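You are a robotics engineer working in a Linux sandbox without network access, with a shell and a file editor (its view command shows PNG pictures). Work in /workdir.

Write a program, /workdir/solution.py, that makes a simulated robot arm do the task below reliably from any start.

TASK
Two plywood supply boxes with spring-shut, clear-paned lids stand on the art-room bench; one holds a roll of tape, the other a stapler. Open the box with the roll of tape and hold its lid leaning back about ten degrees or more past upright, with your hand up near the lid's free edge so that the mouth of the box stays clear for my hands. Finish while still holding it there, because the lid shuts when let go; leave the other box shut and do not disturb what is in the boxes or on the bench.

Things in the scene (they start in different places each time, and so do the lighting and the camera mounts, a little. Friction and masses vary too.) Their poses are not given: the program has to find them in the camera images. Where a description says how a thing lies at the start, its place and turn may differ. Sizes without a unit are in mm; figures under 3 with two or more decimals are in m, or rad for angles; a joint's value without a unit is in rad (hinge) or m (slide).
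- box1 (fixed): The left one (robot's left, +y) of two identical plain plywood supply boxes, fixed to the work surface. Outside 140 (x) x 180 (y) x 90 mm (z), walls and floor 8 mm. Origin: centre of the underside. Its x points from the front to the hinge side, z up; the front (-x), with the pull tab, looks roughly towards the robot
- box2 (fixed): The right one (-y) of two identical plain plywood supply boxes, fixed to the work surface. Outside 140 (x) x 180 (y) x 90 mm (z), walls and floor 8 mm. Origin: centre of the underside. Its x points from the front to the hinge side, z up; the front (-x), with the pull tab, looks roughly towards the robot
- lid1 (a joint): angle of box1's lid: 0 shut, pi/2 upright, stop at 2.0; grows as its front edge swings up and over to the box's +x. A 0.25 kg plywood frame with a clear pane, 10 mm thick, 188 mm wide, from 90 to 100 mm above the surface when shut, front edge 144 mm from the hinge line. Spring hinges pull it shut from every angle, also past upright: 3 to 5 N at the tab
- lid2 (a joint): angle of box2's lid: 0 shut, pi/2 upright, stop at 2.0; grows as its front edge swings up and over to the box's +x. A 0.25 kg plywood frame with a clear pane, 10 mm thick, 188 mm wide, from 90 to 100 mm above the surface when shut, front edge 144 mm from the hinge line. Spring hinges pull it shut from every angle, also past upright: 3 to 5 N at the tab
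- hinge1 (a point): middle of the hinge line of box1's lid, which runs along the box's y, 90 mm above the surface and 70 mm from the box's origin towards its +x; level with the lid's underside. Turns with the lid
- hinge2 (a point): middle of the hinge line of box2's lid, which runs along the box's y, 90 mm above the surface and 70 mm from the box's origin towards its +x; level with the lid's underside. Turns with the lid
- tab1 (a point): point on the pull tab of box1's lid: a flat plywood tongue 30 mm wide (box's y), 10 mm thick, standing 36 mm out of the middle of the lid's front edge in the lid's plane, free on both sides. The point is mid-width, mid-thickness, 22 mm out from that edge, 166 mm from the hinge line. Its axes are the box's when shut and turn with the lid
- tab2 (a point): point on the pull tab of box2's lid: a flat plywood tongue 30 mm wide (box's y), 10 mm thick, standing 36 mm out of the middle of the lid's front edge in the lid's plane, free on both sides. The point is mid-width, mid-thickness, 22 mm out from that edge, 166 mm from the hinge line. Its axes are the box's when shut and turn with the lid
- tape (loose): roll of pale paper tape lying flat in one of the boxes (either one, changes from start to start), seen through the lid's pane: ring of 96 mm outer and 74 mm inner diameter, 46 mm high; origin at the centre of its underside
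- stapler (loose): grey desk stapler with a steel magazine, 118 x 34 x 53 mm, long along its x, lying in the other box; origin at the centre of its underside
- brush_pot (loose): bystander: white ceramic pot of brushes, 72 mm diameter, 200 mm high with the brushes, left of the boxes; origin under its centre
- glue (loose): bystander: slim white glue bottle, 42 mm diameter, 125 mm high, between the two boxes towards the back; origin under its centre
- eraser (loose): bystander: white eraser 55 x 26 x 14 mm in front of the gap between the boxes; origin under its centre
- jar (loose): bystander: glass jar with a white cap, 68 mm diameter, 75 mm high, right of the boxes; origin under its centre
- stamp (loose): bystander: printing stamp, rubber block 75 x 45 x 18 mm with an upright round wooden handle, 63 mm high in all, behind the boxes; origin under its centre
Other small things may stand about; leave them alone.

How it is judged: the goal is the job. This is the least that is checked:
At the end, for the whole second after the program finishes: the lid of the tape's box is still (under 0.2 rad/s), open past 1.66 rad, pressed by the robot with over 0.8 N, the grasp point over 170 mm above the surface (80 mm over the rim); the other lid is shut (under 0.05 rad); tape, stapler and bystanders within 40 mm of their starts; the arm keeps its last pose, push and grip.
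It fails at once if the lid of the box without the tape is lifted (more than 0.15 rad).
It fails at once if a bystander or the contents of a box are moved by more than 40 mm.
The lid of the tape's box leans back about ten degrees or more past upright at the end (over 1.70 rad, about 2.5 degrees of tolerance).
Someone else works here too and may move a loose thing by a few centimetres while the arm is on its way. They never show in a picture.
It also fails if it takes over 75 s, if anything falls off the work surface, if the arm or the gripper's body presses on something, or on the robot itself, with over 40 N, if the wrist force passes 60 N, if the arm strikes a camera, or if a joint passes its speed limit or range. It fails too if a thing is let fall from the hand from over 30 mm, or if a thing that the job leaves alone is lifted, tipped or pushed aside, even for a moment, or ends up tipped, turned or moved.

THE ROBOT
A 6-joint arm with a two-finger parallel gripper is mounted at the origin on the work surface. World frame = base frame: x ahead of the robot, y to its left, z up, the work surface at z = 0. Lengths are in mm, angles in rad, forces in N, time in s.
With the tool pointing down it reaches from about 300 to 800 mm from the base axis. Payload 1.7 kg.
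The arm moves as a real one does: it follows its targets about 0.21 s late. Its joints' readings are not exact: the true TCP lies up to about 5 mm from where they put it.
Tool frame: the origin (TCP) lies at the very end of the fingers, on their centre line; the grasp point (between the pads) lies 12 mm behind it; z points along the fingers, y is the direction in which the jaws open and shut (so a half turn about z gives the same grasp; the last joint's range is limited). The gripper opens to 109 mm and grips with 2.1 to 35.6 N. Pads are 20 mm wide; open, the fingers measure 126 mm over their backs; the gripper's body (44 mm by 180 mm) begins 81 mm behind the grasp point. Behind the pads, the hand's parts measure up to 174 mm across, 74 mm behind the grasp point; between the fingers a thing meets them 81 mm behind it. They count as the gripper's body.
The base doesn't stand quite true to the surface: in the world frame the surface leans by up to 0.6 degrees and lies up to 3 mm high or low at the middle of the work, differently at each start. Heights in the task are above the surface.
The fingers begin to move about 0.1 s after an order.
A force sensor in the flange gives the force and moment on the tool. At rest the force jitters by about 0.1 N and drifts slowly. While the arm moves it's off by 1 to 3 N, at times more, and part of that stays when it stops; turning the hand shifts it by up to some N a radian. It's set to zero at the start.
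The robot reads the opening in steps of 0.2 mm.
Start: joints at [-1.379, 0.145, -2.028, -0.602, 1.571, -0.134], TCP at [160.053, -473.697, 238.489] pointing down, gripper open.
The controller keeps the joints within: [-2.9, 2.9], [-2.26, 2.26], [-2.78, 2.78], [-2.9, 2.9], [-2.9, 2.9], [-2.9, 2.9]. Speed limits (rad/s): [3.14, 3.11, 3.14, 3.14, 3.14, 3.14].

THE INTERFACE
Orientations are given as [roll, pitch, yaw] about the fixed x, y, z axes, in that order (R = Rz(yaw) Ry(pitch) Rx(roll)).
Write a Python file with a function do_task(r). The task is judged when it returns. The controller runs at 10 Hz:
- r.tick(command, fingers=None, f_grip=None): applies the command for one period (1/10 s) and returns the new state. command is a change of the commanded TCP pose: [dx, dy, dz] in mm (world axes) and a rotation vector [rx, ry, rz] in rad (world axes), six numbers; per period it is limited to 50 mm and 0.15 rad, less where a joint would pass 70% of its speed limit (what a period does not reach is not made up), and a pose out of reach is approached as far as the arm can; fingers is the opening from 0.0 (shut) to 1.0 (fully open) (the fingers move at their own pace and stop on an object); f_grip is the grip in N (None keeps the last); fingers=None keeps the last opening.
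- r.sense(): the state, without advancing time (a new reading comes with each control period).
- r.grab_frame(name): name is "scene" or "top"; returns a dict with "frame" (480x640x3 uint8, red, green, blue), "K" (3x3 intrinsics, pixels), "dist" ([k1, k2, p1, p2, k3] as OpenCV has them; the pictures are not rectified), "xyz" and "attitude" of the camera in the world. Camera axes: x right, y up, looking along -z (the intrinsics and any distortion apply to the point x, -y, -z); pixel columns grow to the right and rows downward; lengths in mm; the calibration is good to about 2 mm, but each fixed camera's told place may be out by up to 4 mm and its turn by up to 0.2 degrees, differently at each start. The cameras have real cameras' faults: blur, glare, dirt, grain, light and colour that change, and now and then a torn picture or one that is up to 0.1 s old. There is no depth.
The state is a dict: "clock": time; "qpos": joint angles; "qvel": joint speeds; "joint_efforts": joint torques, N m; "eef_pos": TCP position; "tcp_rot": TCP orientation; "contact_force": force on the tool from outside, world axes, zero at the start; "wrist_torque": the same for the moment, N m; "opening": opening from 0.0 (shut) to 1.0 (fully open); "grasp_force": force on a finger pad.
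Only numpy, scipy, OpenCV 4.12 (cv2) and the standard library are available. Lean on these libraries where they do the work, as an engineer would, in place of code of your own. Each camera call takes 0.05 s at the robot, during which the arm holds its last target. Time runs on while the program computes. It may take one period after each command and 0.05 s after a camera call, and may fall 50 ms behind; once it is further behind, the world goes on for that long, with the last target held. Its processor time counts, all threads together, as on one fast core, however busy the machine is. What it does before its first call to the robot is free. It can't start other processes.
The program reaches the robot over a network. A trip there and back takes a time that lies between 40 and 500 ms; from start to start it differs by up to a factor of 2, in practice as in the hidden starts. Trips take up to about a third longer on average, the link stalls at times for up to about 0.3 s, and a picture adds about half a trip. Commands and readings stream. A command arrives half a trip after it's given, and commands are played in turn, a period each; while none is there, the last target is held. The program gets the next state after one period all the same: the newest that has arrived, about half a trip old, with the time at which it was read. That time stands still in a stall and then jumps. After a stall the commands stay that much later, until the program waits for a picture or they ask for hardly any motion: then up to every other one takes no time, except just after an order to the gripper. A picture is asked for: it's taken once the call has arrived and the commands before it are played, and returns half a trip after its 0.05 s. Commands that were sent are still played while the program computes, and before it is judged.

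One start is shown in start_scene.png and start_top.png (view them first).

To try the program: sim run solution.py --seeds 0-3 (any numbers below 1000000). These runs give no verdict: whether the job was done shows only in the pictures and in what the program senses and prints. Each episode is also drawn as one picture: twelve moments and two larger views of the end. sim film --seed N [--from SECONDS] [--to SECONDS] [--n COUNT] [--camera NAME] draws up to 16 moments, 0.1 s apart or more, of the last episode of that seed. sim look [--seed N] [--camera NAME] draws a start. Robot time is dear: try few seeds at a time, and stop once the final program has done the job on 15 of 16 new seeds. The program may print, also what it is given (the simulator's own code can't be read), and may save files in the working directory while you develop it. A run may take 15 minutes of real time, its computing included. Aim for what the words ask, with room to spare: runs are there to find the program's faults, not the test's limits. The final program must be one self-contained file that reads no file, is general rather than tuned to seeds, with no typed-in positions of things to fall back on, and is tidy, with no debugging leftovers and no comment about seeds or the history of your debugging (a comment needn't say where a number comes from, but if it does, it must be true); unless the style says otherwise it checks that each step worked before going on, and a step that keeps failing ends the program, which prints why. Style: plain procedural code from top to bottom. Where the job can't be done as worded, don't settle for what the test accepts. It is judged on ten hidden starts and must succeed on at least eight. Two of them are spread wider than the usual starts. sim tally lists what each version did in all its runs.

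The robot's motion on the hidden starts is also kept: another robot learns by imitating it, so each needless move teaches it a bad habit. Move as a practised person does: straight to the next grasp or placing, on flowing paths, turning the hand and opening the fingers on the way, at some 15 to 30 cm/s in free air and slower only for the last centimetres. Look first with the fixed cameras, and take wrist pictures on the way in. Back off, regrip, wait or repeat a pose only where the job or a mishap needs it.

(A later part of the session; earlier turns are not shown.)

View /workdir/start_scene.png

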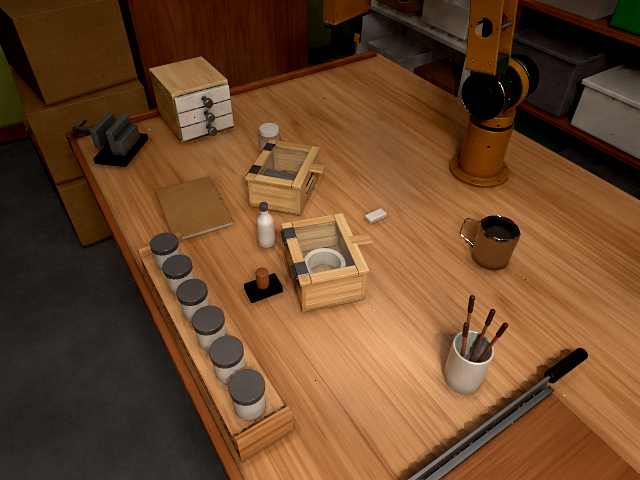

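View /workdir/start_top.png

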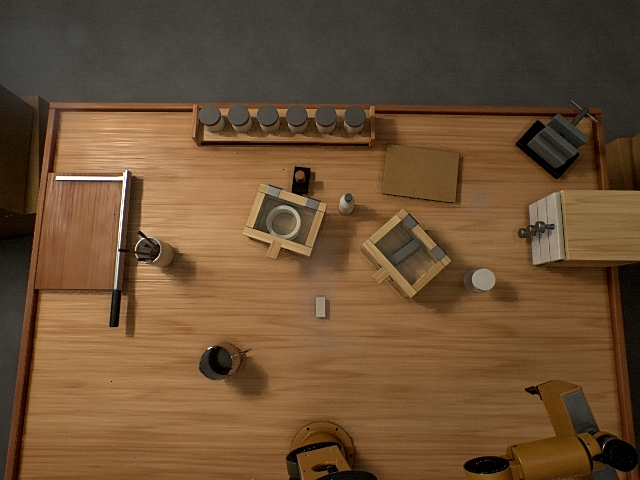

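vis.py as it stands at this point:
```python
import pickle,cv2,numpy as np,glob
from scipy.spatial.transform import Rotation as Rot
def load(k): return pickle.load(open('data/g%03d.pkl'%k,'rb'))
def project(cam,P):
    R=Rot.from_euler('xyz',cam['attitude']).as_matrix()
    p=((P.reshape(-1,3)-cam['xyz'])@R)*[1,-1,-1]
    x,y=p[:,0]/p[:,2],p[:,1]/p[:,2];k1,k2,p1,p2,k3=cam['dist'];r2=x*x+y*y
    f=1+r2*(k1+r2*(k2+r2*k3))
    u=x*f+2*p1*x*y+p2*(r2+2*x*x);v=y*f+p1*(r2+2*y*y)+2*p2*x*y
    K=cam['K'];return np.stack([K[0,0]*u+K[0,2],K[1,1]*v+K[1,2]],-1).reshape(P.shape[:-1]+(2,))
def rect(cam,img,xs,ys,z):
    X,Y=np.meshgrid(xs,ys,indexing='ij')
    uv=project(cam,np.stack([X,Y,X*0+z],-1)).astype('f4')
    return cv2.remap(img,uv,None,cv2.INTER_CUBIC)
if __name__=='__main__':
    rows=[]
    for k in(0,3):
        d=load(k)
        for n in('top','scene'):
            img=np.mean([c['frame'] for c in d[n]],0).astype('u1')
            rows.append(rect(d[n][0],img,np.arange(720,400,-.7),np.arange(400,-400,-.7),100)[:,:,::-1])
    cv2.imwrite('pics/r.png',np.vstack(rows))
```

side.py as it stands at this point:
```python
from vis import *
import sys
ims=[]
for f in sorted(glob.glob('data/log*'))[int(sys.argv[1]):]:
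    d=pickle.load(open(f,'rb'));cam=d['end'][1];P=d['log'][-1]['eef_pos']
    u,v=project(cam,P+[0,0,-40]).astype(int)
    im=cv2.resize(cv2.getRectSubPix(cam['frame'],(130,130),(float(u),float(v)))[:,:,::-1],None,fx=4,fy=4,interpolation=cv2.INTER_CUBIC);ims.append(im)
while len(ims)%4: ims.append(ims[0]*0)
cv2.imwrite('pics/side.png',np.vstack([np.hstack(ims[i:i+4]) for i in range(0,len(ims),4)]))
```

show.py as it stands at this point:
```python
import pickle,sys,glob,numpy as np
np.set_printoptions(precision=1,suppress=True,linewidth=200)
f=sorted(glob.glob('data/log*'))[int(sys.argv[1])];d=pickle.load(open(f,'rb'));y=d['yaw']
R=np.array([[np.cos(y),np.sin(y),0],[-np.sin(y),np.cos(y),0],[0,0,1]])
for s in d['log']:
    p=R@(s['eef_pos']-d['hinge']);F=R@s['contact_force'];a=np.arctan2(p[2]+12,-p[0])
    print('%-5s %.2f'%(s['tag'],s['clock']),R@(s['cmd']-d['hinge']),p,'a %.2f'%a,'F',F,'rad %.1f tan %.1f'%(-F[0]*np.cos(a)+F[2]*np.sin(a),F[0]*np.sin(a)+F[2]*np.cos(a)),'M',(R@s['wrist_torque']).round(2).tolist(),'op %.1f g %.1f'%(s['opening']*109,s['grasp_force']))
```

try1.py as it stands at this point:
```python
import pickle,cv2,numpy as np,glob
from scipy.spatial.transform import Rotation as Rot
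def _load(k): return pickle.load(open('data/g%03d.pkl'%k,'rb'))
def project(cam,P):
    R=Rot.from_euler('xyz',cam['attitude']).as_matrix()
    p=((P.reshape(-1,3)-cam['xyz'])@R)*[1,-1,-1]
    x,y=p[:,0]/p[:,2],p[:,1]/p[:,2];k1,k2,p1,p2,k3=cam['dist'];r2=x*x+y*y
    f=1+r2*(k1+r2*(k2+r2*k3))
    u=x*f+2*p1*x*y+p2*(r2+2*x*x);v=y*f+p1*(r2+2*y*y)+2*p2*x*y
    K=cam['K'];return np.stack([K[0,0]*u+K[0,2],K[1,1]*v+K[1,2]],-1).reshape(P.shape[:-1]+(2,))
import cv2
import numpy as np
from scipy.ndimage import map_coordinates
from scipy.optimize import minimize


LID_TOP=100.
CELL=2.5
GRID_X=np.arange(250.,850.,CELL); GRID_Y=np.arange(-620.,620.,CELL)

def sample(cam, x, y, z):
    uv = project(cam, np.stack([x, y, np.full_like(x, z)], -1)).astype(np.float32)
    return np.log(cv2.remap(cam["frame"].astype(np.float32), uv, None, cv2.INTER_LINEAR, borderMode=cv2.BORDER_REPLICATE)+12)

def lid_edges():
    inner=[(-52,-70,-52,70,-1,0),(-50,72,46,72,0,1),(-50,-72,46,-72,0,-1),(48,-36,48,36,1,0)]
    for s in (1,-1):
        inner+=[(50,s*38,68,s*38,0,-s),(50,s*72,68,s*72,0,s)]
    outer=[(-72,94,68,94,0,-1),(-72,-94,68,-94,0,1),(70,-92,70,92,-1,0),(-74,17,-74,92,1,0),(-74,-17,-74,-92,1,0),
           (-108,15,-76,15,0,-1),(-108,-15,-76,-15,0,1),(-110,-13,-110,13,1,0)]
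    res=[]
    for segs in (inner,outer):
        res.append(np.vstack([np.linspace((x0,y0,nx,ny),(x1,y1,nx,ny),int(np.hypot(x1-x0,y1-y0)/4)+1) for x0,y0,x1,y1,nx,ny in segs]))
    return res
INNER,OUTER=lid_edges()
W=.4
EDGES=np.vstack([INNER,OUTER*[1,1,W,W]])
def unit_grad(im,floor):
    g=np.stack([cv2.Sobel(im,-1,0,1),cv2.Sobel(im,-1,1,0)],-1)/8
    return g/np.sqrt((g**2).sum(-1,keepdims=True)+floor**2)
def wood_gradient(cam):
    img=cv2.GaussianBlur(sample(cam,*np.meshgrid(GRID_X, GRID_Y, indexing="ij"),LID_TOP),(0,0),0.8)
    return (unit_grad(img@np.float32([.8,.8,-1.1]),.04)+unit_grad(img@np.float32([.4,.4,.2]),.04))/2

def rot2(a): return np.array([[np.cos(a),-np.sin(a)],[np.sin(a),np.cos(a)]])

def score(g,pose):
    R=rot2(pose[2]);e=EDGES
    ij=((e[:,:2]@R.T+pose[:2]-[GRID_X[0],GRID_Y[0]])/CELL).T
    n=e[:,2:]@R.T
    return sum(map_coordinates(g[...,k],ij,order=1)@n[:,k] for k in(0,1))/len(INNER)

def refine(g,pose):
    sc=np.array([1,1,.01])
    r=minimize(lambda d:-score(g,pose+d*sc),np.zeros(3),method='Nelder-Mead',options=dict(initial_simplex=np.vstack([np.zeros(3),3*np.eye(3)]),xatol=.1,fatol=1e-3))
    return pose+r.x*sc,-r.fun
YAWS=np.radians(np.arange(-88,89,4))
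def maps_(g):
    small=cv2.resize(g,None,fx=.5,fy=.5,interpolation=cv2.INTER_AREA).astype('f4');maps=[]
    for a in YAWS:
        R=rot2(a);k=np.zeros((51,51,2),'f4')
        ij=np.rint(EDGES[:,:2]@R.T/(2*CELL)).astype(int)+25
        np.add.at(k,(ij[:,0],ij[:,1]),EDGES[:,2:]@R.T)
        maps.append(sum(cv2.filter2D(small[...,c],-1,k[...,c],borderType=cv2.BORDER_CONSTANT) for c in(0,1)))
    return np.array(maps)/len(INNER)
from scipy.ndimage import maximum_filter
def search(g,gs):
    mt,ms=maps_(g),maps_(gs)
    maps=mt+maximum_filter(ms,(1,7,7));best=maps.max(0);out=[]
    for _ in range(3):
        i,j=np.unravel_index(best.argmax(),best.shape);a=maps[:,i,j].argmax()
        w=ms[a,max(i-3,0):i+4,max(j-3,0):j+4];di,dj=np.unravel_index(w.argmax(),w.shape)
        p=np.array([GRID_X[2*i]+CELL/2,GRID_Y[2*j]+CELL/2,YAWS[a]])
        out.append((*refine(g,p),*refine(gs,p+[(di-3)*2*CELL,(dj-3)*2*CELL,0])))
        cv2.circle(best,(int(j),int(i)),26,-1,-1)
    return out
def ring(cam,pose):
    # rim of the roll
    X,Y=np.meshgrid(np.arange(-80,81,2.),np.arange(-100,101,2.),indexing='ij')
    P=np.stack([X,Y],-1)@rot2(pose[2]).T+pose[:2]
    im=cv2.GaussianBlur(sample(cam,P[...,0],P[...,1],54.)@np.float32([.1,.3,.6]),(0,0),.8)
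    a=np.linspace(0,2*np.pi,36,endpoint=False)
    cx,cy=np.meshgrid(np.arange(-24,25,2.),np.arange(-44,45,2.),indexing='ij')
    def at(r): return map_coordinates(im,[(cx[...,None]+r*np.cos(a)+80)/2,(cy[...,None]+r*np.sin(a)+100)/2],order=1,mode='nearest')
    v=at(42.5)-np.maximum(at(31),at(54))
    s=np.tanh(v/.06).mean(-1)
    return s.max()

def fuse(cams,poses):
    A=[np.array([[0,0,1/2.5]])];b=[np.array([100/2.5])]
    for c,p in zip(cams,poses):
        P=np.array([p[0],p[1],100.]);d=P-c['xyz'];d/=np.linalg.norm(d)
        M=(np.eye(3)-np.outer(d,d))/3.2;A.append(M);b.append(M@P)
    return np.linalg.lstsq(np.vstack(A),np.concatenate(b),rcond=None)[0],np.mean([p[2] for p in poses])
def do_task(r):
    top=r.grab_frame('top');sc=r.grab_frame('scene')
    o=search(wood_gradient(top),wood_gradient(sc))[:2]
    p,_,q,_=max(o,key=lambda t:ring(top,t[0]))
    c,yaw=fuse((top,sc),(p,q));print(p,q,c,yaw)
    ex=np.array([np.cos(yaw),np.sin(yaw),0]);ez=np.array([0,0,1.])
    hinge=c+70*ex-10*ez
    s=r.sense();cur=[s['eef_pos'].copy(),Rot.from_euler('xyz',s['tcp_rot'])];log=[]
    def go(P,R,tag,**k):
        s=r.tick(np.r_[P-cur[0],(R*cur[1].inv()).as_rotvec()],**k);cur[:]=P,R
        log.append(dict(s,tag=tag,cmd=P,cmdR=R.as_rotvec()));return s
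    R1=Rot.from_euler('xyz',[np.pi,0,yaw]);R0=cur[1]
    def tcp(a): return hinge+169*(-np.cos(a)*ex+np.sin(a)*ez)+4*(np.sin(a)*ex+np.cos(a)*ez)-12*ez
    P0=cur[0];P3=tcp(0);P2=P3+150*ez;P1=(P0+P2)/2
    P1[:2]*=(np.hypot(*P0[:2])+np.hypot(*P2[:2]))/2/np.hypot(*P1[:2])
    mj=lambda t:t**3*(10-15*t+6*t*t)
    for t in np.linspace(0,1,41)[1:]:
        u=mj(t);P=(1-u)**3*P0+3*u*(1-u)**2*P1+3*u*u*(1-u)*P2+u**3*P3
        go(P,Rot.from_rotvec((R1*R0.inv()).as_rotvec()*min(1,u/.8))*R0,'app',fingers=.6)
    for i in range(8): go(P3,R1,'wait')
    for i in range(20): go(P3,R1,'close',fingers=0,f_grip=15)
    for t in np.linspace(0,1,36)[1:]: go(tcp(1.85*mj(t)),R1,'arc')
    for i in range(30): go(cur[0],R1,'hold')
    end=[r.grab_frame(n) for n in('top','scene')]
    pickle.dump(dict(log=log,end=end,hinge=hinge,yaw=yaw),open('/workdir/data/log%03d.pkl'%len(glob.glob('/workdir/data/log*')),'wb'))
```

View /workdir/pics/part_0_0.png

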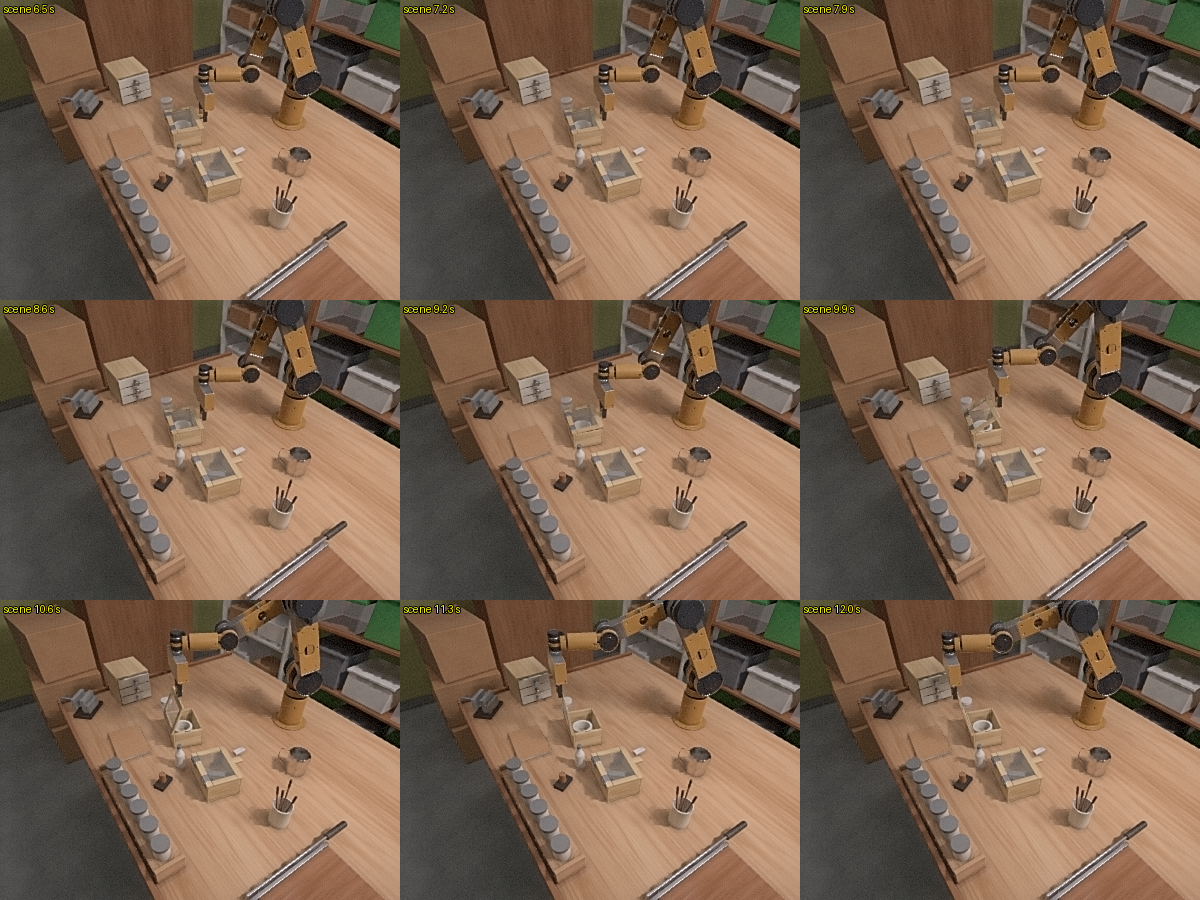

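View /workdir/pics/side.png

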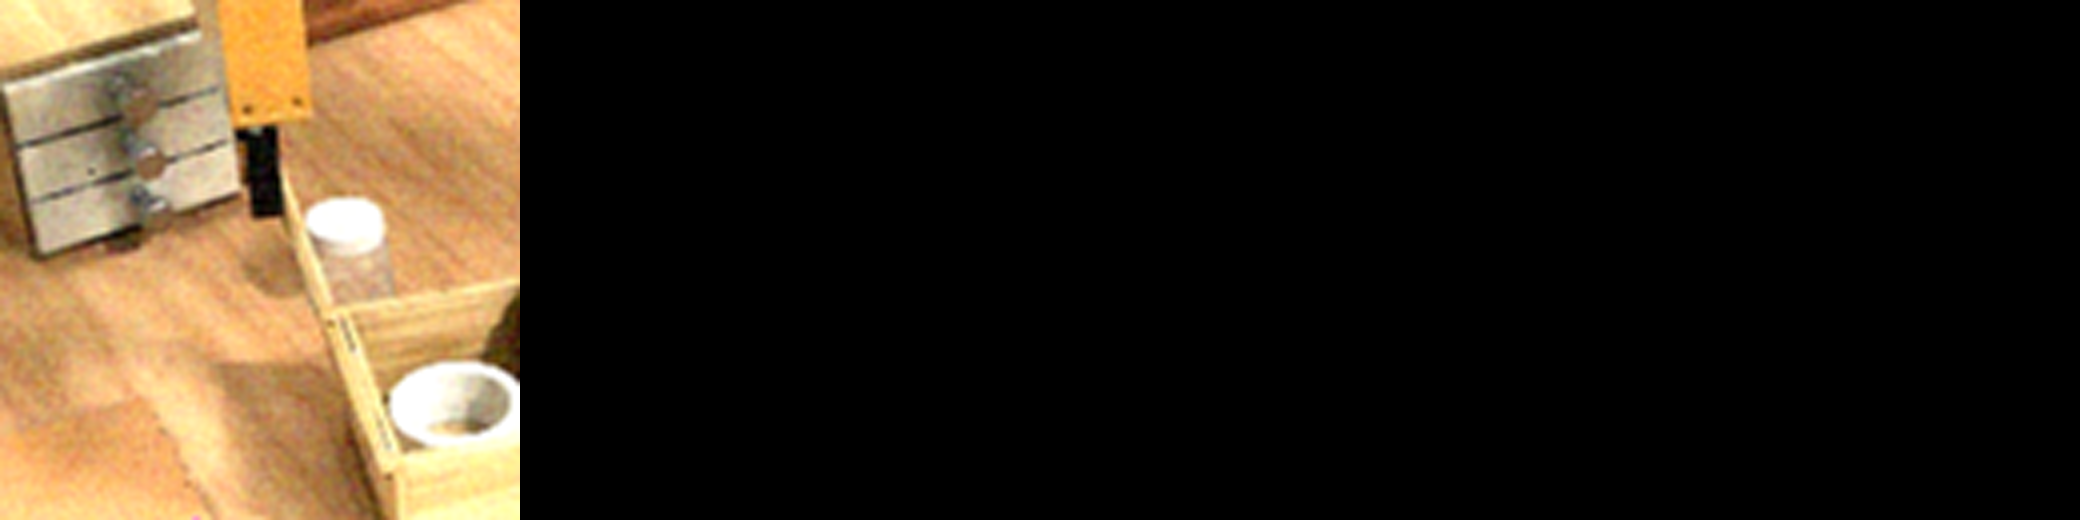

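```bash
cd /workdir; cat > side.py <<'E'
from vis import *
import sys,per
from scipy.ndimage import map_coordinates
ims=[]
for f in sorted(glob.glob('data/log*'))[int(sys.argv[1]):]:
    d=pickle.load(open(f,'rb'));P=d['log'][-1]['eef_pos'];y=d['yaw']
    ex=np.array([np.cos(y),np.sin(y),0]);ey=np.array([-np.sin(y),np.cos(y),0]);ez=np.array([0,0,1.])
    cam=d['end'][1]
    q=d.get('q')
    if q is None: q=np.array([522.48,-201.2,-.2886])
    c=np.array([q[0],q[1],100]);c=c+(cam['xyz']-c)*(d['hinge'][2]-90)/(cam['xyz'][2]-100)
    h=c+70*ex-10*ez
    u,v=project(cam,h+100*ez);S=4;N=150
    im=cv2.resize(cv2.getRectSubPix(cam['frame'],(N,N),(float(u),float(v)))[:,:,::-1],None,fx=S,fy=S,interpolation=cv2.INTER_CUBIC)
    def pl(pts,col):
        for p in (project(cam,np.array(pts))-[u,v])*S+(N*S-1)/2: cv2.circle(im,tuple(np.rint(p).astype(int).tolist()),2,col,-1)
    for a,col in((1.85,(0,0,255)),(1.745,(255,0,0))):
        ur=-np.cos(a)*ex+np.sin(a)*ez;un=np.sin(a)*ex+np.cos(a)*ez
        pl([h+r*ur+w*ey+t*un for r,w in[(0,94),(72,94),(144,94),(144,-94),(0,-94)] for t in(0,10)],col)
    pl([P+h-d['hinge']+s*10*ex+w*ey for s in(1,-1) for w in(15,23.5)],(0,255,0))
    ims.append(im)
n=min(3,len(ims))
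while len(ims)%n: ims.append(ims[0]*0)
cv2.imwrite('pics/side.png',np.vstack([np.hstack(ims[i:i+n]) for i in range(0,len(ims),n)]))
E
python3 side.py 0
```

View /workdir/pics/side.png

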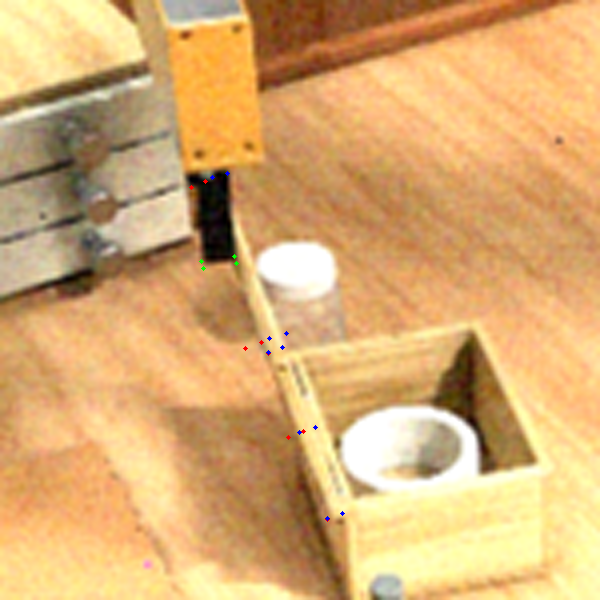

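```bash
cd /workdir; cat > model.py <<'E'
import numpy as np,cv2
from scipy.optimize import brentq
# plane: X towards the hinge side, Z up, origin true hinge
def ur(a): return np.array([-np.cos(a),np.sin(a)])
def un(a): return np.array([np.sin(a),np.cos(a)])
def run(path,N,mu,err,load=4.,padlen=30,n=70,verbose=False):
    a=0;Fm=0;out=[]
    for i in range(n):
        g0,t0=path(i/n);g1,t1=path((i+1)/n);g=g0+err
        z=np.array([np.sin(t0),-np.cos(t0)]);x=np.array([np.cos(t0),np.sin(t0)])
        pad=np.float32([g+12*z+10*x,g+12*z-10*x,g+(12-padlen)*z-10*x,g+(12-padlen)*z+10*x])
        tab=np.float32([r*ur(a)+t*un(a) for r,t in((140,0),(180,0),(180,10),(140,10))])
        ar,pts=cv2.intersectConvexConvex(pad,tab)
        if ar<1: return None
        pts=pts.reshape(-1,2).astype(float)
        vh=(g1-g0)+(t1-t0)*np.c_[-(pts-g)[:,1],(pts-g)[:,0]]
        J=np.c_[pts[:,1],-pts[:,0]]
        def F(w):
            v=vh-w*J;return 2*mu*N*v/(np.linalg.norm(v,axis=1,keepdims=True)+1e-4)/len(pts)
        try: w=brentq(lambda w:(F(w)*J).sum()-load*166,-.3,.3)
        except ValueError: return None
        f=-F(w).sum(0);clear=(pad@ur(a)).min()-144
        out.append((a,g@un(a)-5,g@ur(a),ar,f@ur(a),f@un(a),clear));a+=w
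    return np.array(out)
def mk(r0,t0,t1,A,th0=0,th1=0,r1=None):
    r1=r0 if r1 is None else r1
    return lambda s:((r0+(r1-r0)*s)*ur(A*s)+(5+t0+(t1-t0)*s)*un(A*s),th0+(th1-th0)*s)
if __name__=='__main__':
    np.set_printoptions(precision=2,suppress=True,linewidth=200)
    for mu in(.5,.8):
        for e in((0,0),(0,-5),(-4,-5),(4,-5),(4,0)):
            o=run(mk(169,-1,-1,1.85),15,mu,np.array(e));print(mu,e)
            if o is not None: print(o[::9,[0,1,4]].T)
E
python3 model.py
sed -e 's/f_grip=15/f_grip=30/; s/range(20): go(P3/range(9): go(P3/; s/range(8): go(P3/range(1): go(P3/; s/range(30): go(cur/range(15): go(cur/; s/hinge=hinge,/q=q,hinge=hinge,/' try1.py > try2.py; sim run try2.py --seeds 0; python3 show.py -1 | tail -62 | cut -c1-140| awk 'NR%2==0'; python3 side.py 0
```

View /workdir/pics/side.png

```text
0.5 (0, 0)
[[ 0.    0.23  0.45  0.68  0.9   1.13  1.35  1.58]
 [-1.    1.05  3.45  5.5   7.45  9.4  11.46 13.37]
 [ 0.81 -1.86  8.51  9.05 11.06 11.27 11.26 11.06]]
0.5 (0, -5)
[[ 0.    0.23  0.45  0.67  0.9   1.13  1.36  1.58]
 [-6.   -3.82 -1.01  1.71  4.24  7.06  9.97 12.98]
 [ 0.81 -1.86  9.74  8.88  8.75 10.47 10.63 10.34]]
0.5 (-4, -5)
[[ 0.    0.22  0.45  0.67  0.9   1.13  1.36  1.58]
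 [-6.   -4.57 -2.65 -0.59  1.39  3.61  6.19  8.98]
 [ 0.92  2.15  8.79  9.88  9.92 11.31 10.98 10.8 ]]
0.5 (4, -5)
[[ 0.    0.23  0.46  0.69  0.92  1.15  1.37  1.6 ]
 [-6.   -3.83 -1.28  0.9   3.89  7.43 10.84 14.04]
 [ 0.71  1.75  3.18  4.9   6.15  8.74  9.51  9.28]]
0.5 (4, 0)
[[ 0.    0.23  0.46  0.7   0.92  1.15  1.37  1.6 ]
 [-1.    1.03  2.91  4.05  6.8   9.4  11.82 13.88]
 [ 0.71  1.75  4.33  4.51  8.81  9.84  9.88  9.79]]
0.8 (0, 0)
[[ 0.    0.23  0.45  0.68  0.91  1.14  1.36  1.59]
 [-1.    0.77  3.09  4.82  6.36  7.98  9.52 11.  ]
 [ 1.76 -1.99 11.55 12.88 16.53 16.71 16.85 16.51]]
0.8 (0, -5)
[[ 0.    0.23  0.45  0.68  0.91  1.14  1.37  1.6 ]
 [-6.   -4.1  -1.34  1.17  3.24  5.56  7.88 10.5 ]
 [ 1.76 -1.99 14.14 12.69 12.61 15.57 15.69 15.15]]
0.8 (-4, -5)
[[ 0.    0.23  0.45  0.68  0.91  1.14  1.37  1.6 ]
 [-6.   -4.83 -3.11 -1.23  0.35  2.07  4.41  6.63]
 [ 1.95  4.62 11.7  14.49 14.66 17.24 17.24 16.03]]
0.8 (4, -5)
[[ 0.    0.23  0.47  0.7   0.93  1.16  1.39  1.61]
 [-6.   -4.14 -2.04 -0.36  2.65  5.79  8.83 11.78]
 [ 1.56  3.48  5.36  2.91  6.61 11.55 13.55 13.15]]
0.8 (4, 0)
[[ 0.    0.23  0.47  0.7   0.93  1.16  1.39  1.61]
 [-1.    0.73  2.15  3.08  5.29  7.76  9.89 11.67]
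 [ 1.56  3.48  5.72  2.75  9.13 12.14 14.08 13.95]]
seed 0: ran (13.57 s, 0.5 s of it while the program computed)
  peaks (forces smoothed over 0.04 s; joint_speed as a share of its limit): {'wrist_N': 14.5, 'joint_speed': 0.2}
  printed:
    [ 5.32402207e+02 -1.94280510e+02 -2.74033334e-01] [ 5.22483260e+02 -2.01206872e+02 -2.88598110e-01] [ 528.92130228 -194.63651765  101.98712763] -0.28131572169686525
seed 0 drawn, picture: /workdir/pics/film_26_0.png
1 run
app   5.23 [-169.   -0.   -8.] [-168.5   -0.6    1.5] a 0.08 F [-3.9 -3.2  0.2] rad 3.9 tan -0.1 M [-0.08, 0.15, 0.03] op 65.4 g 0.0
close 5.44 [-169.   -0.   -8.] [-168.7   -0.5   -4.8] a 0.04 F [-4.6 -3.   0.5] rad 4.6 tan 0.3 M [-0.11, 0.14, 0.03] op 65.4 g 0.0
close 5.65 [-169.   -0.   -8.] [-168.7   -0.5   -6.5] a 0.03 F [-4.7 -2.7  0.3] rad 4.7 tan 0.2 M [-0.09, 0.15, 0.03] op 65.4 g 0.0
close 5.85 [-169.   -0.   -8.] [-168.7   -0.5   -6.9] a 0.03 F [-4.3 -2.8  0.1] rad 4.3 tan -0.1 M [-0.09, 0.15, 0.04] op 50.8 g 0.0
close 6.05 [-169.   -0.   -8.] [-168.7    1.3   -7.2] a 0.03 F [-4.2  1.5  1. ] rad 4.2 tan 0.9 M [0.81, 0.08, 0.06] op 29.8 g 30.0
close 6.24 [-169.   -0.   -8.] [-168.7    1.2   -7.2] a 0.03 F [-3.7  3.5  0.7] rad 3.7 tan 0.6 M [1.12, -0.05, 0.05] op 29.8 g 30.0
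arc   6.44 [-169.    -0.    -7.5] [-168.7    1.2   -7.2] a 0.03 F [-3.6  3.3  0.7] rad 3.6 tan 0.6 M [1.12, -0.05, 0.06] op 29.8 g 30.0
arc   6.64 [-168.9   -0.    -4.1] [-168.7    1.2   -7.2] a 0.03 F [-3.3  3.1  0.9] rad 3.4 tan 0.8 M [1.13, -0.04, 0.05] op 29.8 g 30.0
arc   6.85 [-168.3    0.     4. ] [-168.7    1.2   -7.2] a 0.03 F [-3.3  3.2  0.9] rad 3.3 tan 0.8 M [1.13, -0.05, 0.05] op 29.8 g 30.0
arc   7.04 [-166.4   -0.    17.6] [-168.7    1.3   -6.6] a 0.03 F [ 4.7  1.5 -4.4] rad -4.9 tan -4.2 M [0.82, -1.52, 0.04] op 29.8 g 30.0
arc   7.25 [-161.9   -0.    36.6] [-168.6    1.2   -0.5] a 0.07 F [ 7.7  1.6 -7.6] rad -8.2 tan -7.0 M [0.66, -1.88, 0.03] op 29.8 g 30.0
arc   7.44 [-153.1    0.    59.8] [-168.     1.2    9.6] a 0.13 F [ 4.9  1.2 -7.8] rad -5.9 tan -7.1 M [0.52, -1.45, 0.05] op 29.8 g 30.0
arc   7.65 [-138.5    0.    85. ] [-165.5    1.1   25.8] a 0.22 F [ 0.6 -0.5 -7.7] rad -2.3 tan -7.4 M [0.44, -0.61, 0.05] op 29.8 g 30.0
arc   7.83 [-117.7   -0.   109.4] [-160.2    1.    44. ] a 0.34 F [-5.2  0.6 -6.1] rad 2.9 tan -7.4 M [0.41, 0.57, 0.07] op 29.8 g 30.0
arc   8.05 [-91.6  -0.  130.1] [-148.2    0.9   68.6] a 0.50 F [-15.4   1.1  -2.5] rad 12.3 tan -9.6 M [0.53, 2.45, 0.08] op 29.8 g 30.0
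arc   8.23 [-62.3  -0.  145.1] [-131.1    0.9   91.2] a 0.67 F [-18.2   1.7   3.2] rad 16.3 tan -8.8 M [0.76, 3.05, 0.08] op 29.8 g 30.0
arc   8.45 [-32.8   0.  153.8] [-103.9    0.8  117.9] a 0.90 F [-7.1  1.  -8. ] rad -1.8 tan -10.5 M [0.75, 0.72, 0.06] op 29.8 g 30.0
arc   8.64 [ -5.9  -0.  156.9] [-76.8   0.9 135.3] a 1.09 F [-9.7  0.8 -3.2] rad 1.6 tan -10.1 M [0.97, 1.52, 0.05] op 29.8 g 30.0
arc   8.83 [ 16.4  -0.  156.3] [-48.2   0.9 147.1] a 1.28 F [-11.2   3.3  -1.4] rad 1.9 tan -11.1 M [1.08, 1.65, 0.03] op 29.8 g 30.0
arc   9.04 [ 32.9  -0.  153.8] [-18.5   1.  153.6] a 1.46 F [-11.1   3.    2.3] rad 3.5 tan -10.8 M [1.15, 1.65, 0.01] op 29.8 g 30.0
arc   9.23 [ 43.4  -0.  151.4] [  5.2   1.1 155. ] a 1.60 F [-10.7   4.    2.2] rad 1.9 tan -10.8 M [1.19, 1.57, 0.0] op 29.8 g 30.0
arc   9.44 [ 48.8  -0.  149.9] [ 25.2   1.2 153.8] a 1.72 F [-10.4   4.3   4.9] rad 3.3 tan -11.0 M [1.22, 1.48, 0.0] op 29.7 g 30.0
arc   9.64 [ 50.4  -0.  149.4] [ 38.4   1.3 151.7] a 1.80 F [-8.2  3.2  4.8] rad 2.8 tan -9.1 M [1.18, 1.42, -0.03] op 29.7 g 30.0
hold  9.83 [ 50.4  -0.  149.4] [ 45.5   1.3 150.1] a 1.84 F [-9.2  4.   4.9] rad 2.2 tan -10.2 M [1.19, 1.36, 0.01] op 29.7 g 30.0
hold  10.03 [ 50.4  -0.  149.4] [ 49.    1.3 149.2] a 1.87 F [-9.5  4.3  4.1] rad 1.2 tan -10.3 M [1.19, 1.4, 0.01] op 29.7 g 30.0
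hold  10.24 [ 50.4  -0.  149.4] [ 50.1   1.3 149. ] a 1.87 F [-9.3  4.   4.5] rad 1.6 tan -10.3 M [1.2, 1.36, 0.03] op 29.7 g 30.0
hold  10.44 [ 50.4  -0.  149.4] [ 50.2   1.3 149. ] a 1.87 F [-9.4  4.1  4.5] rad 1.5 tan -10.3 M [1.2, 1.37, 0.03] op 29.7 g 30.0
hold  10.65 [ 50.4  -0.  149.4] [ 50.2   1.3 149. ] a 1.87 F [-9.3  4.1  4.4] rad 1.4 tan -10.2 M [1.2, 1.38, 0.03] op 29.7 g 30.0
hold  10.84 [ 50.4  -0.  149.4] [ 50.2   1.3 148.9] a 1.87 F [-9.2  4.   4.3] rad 1.3 tan -10.1 M [1.19, 1.38, 0.03] op 29.7 g 30.0
hold  11.04 [ 50.4  -0.  149.4] [ 50.2   1.4 149. ] a 1.87 F [-9.4  4.   4.3] rad 1.3 tan -10.3 M [1.2, 1.37, 0.03] op 29.7 g 30.0
hold  11.23 [ 50.4  -0.  149.4] [ 50.2   1.3 149. ] a 1.87 F [-9.2  4.2  4.2] rad 1.3 tan -10.1 M [1.19, 1.37, 0.03] op 29.7 g 30.0
```

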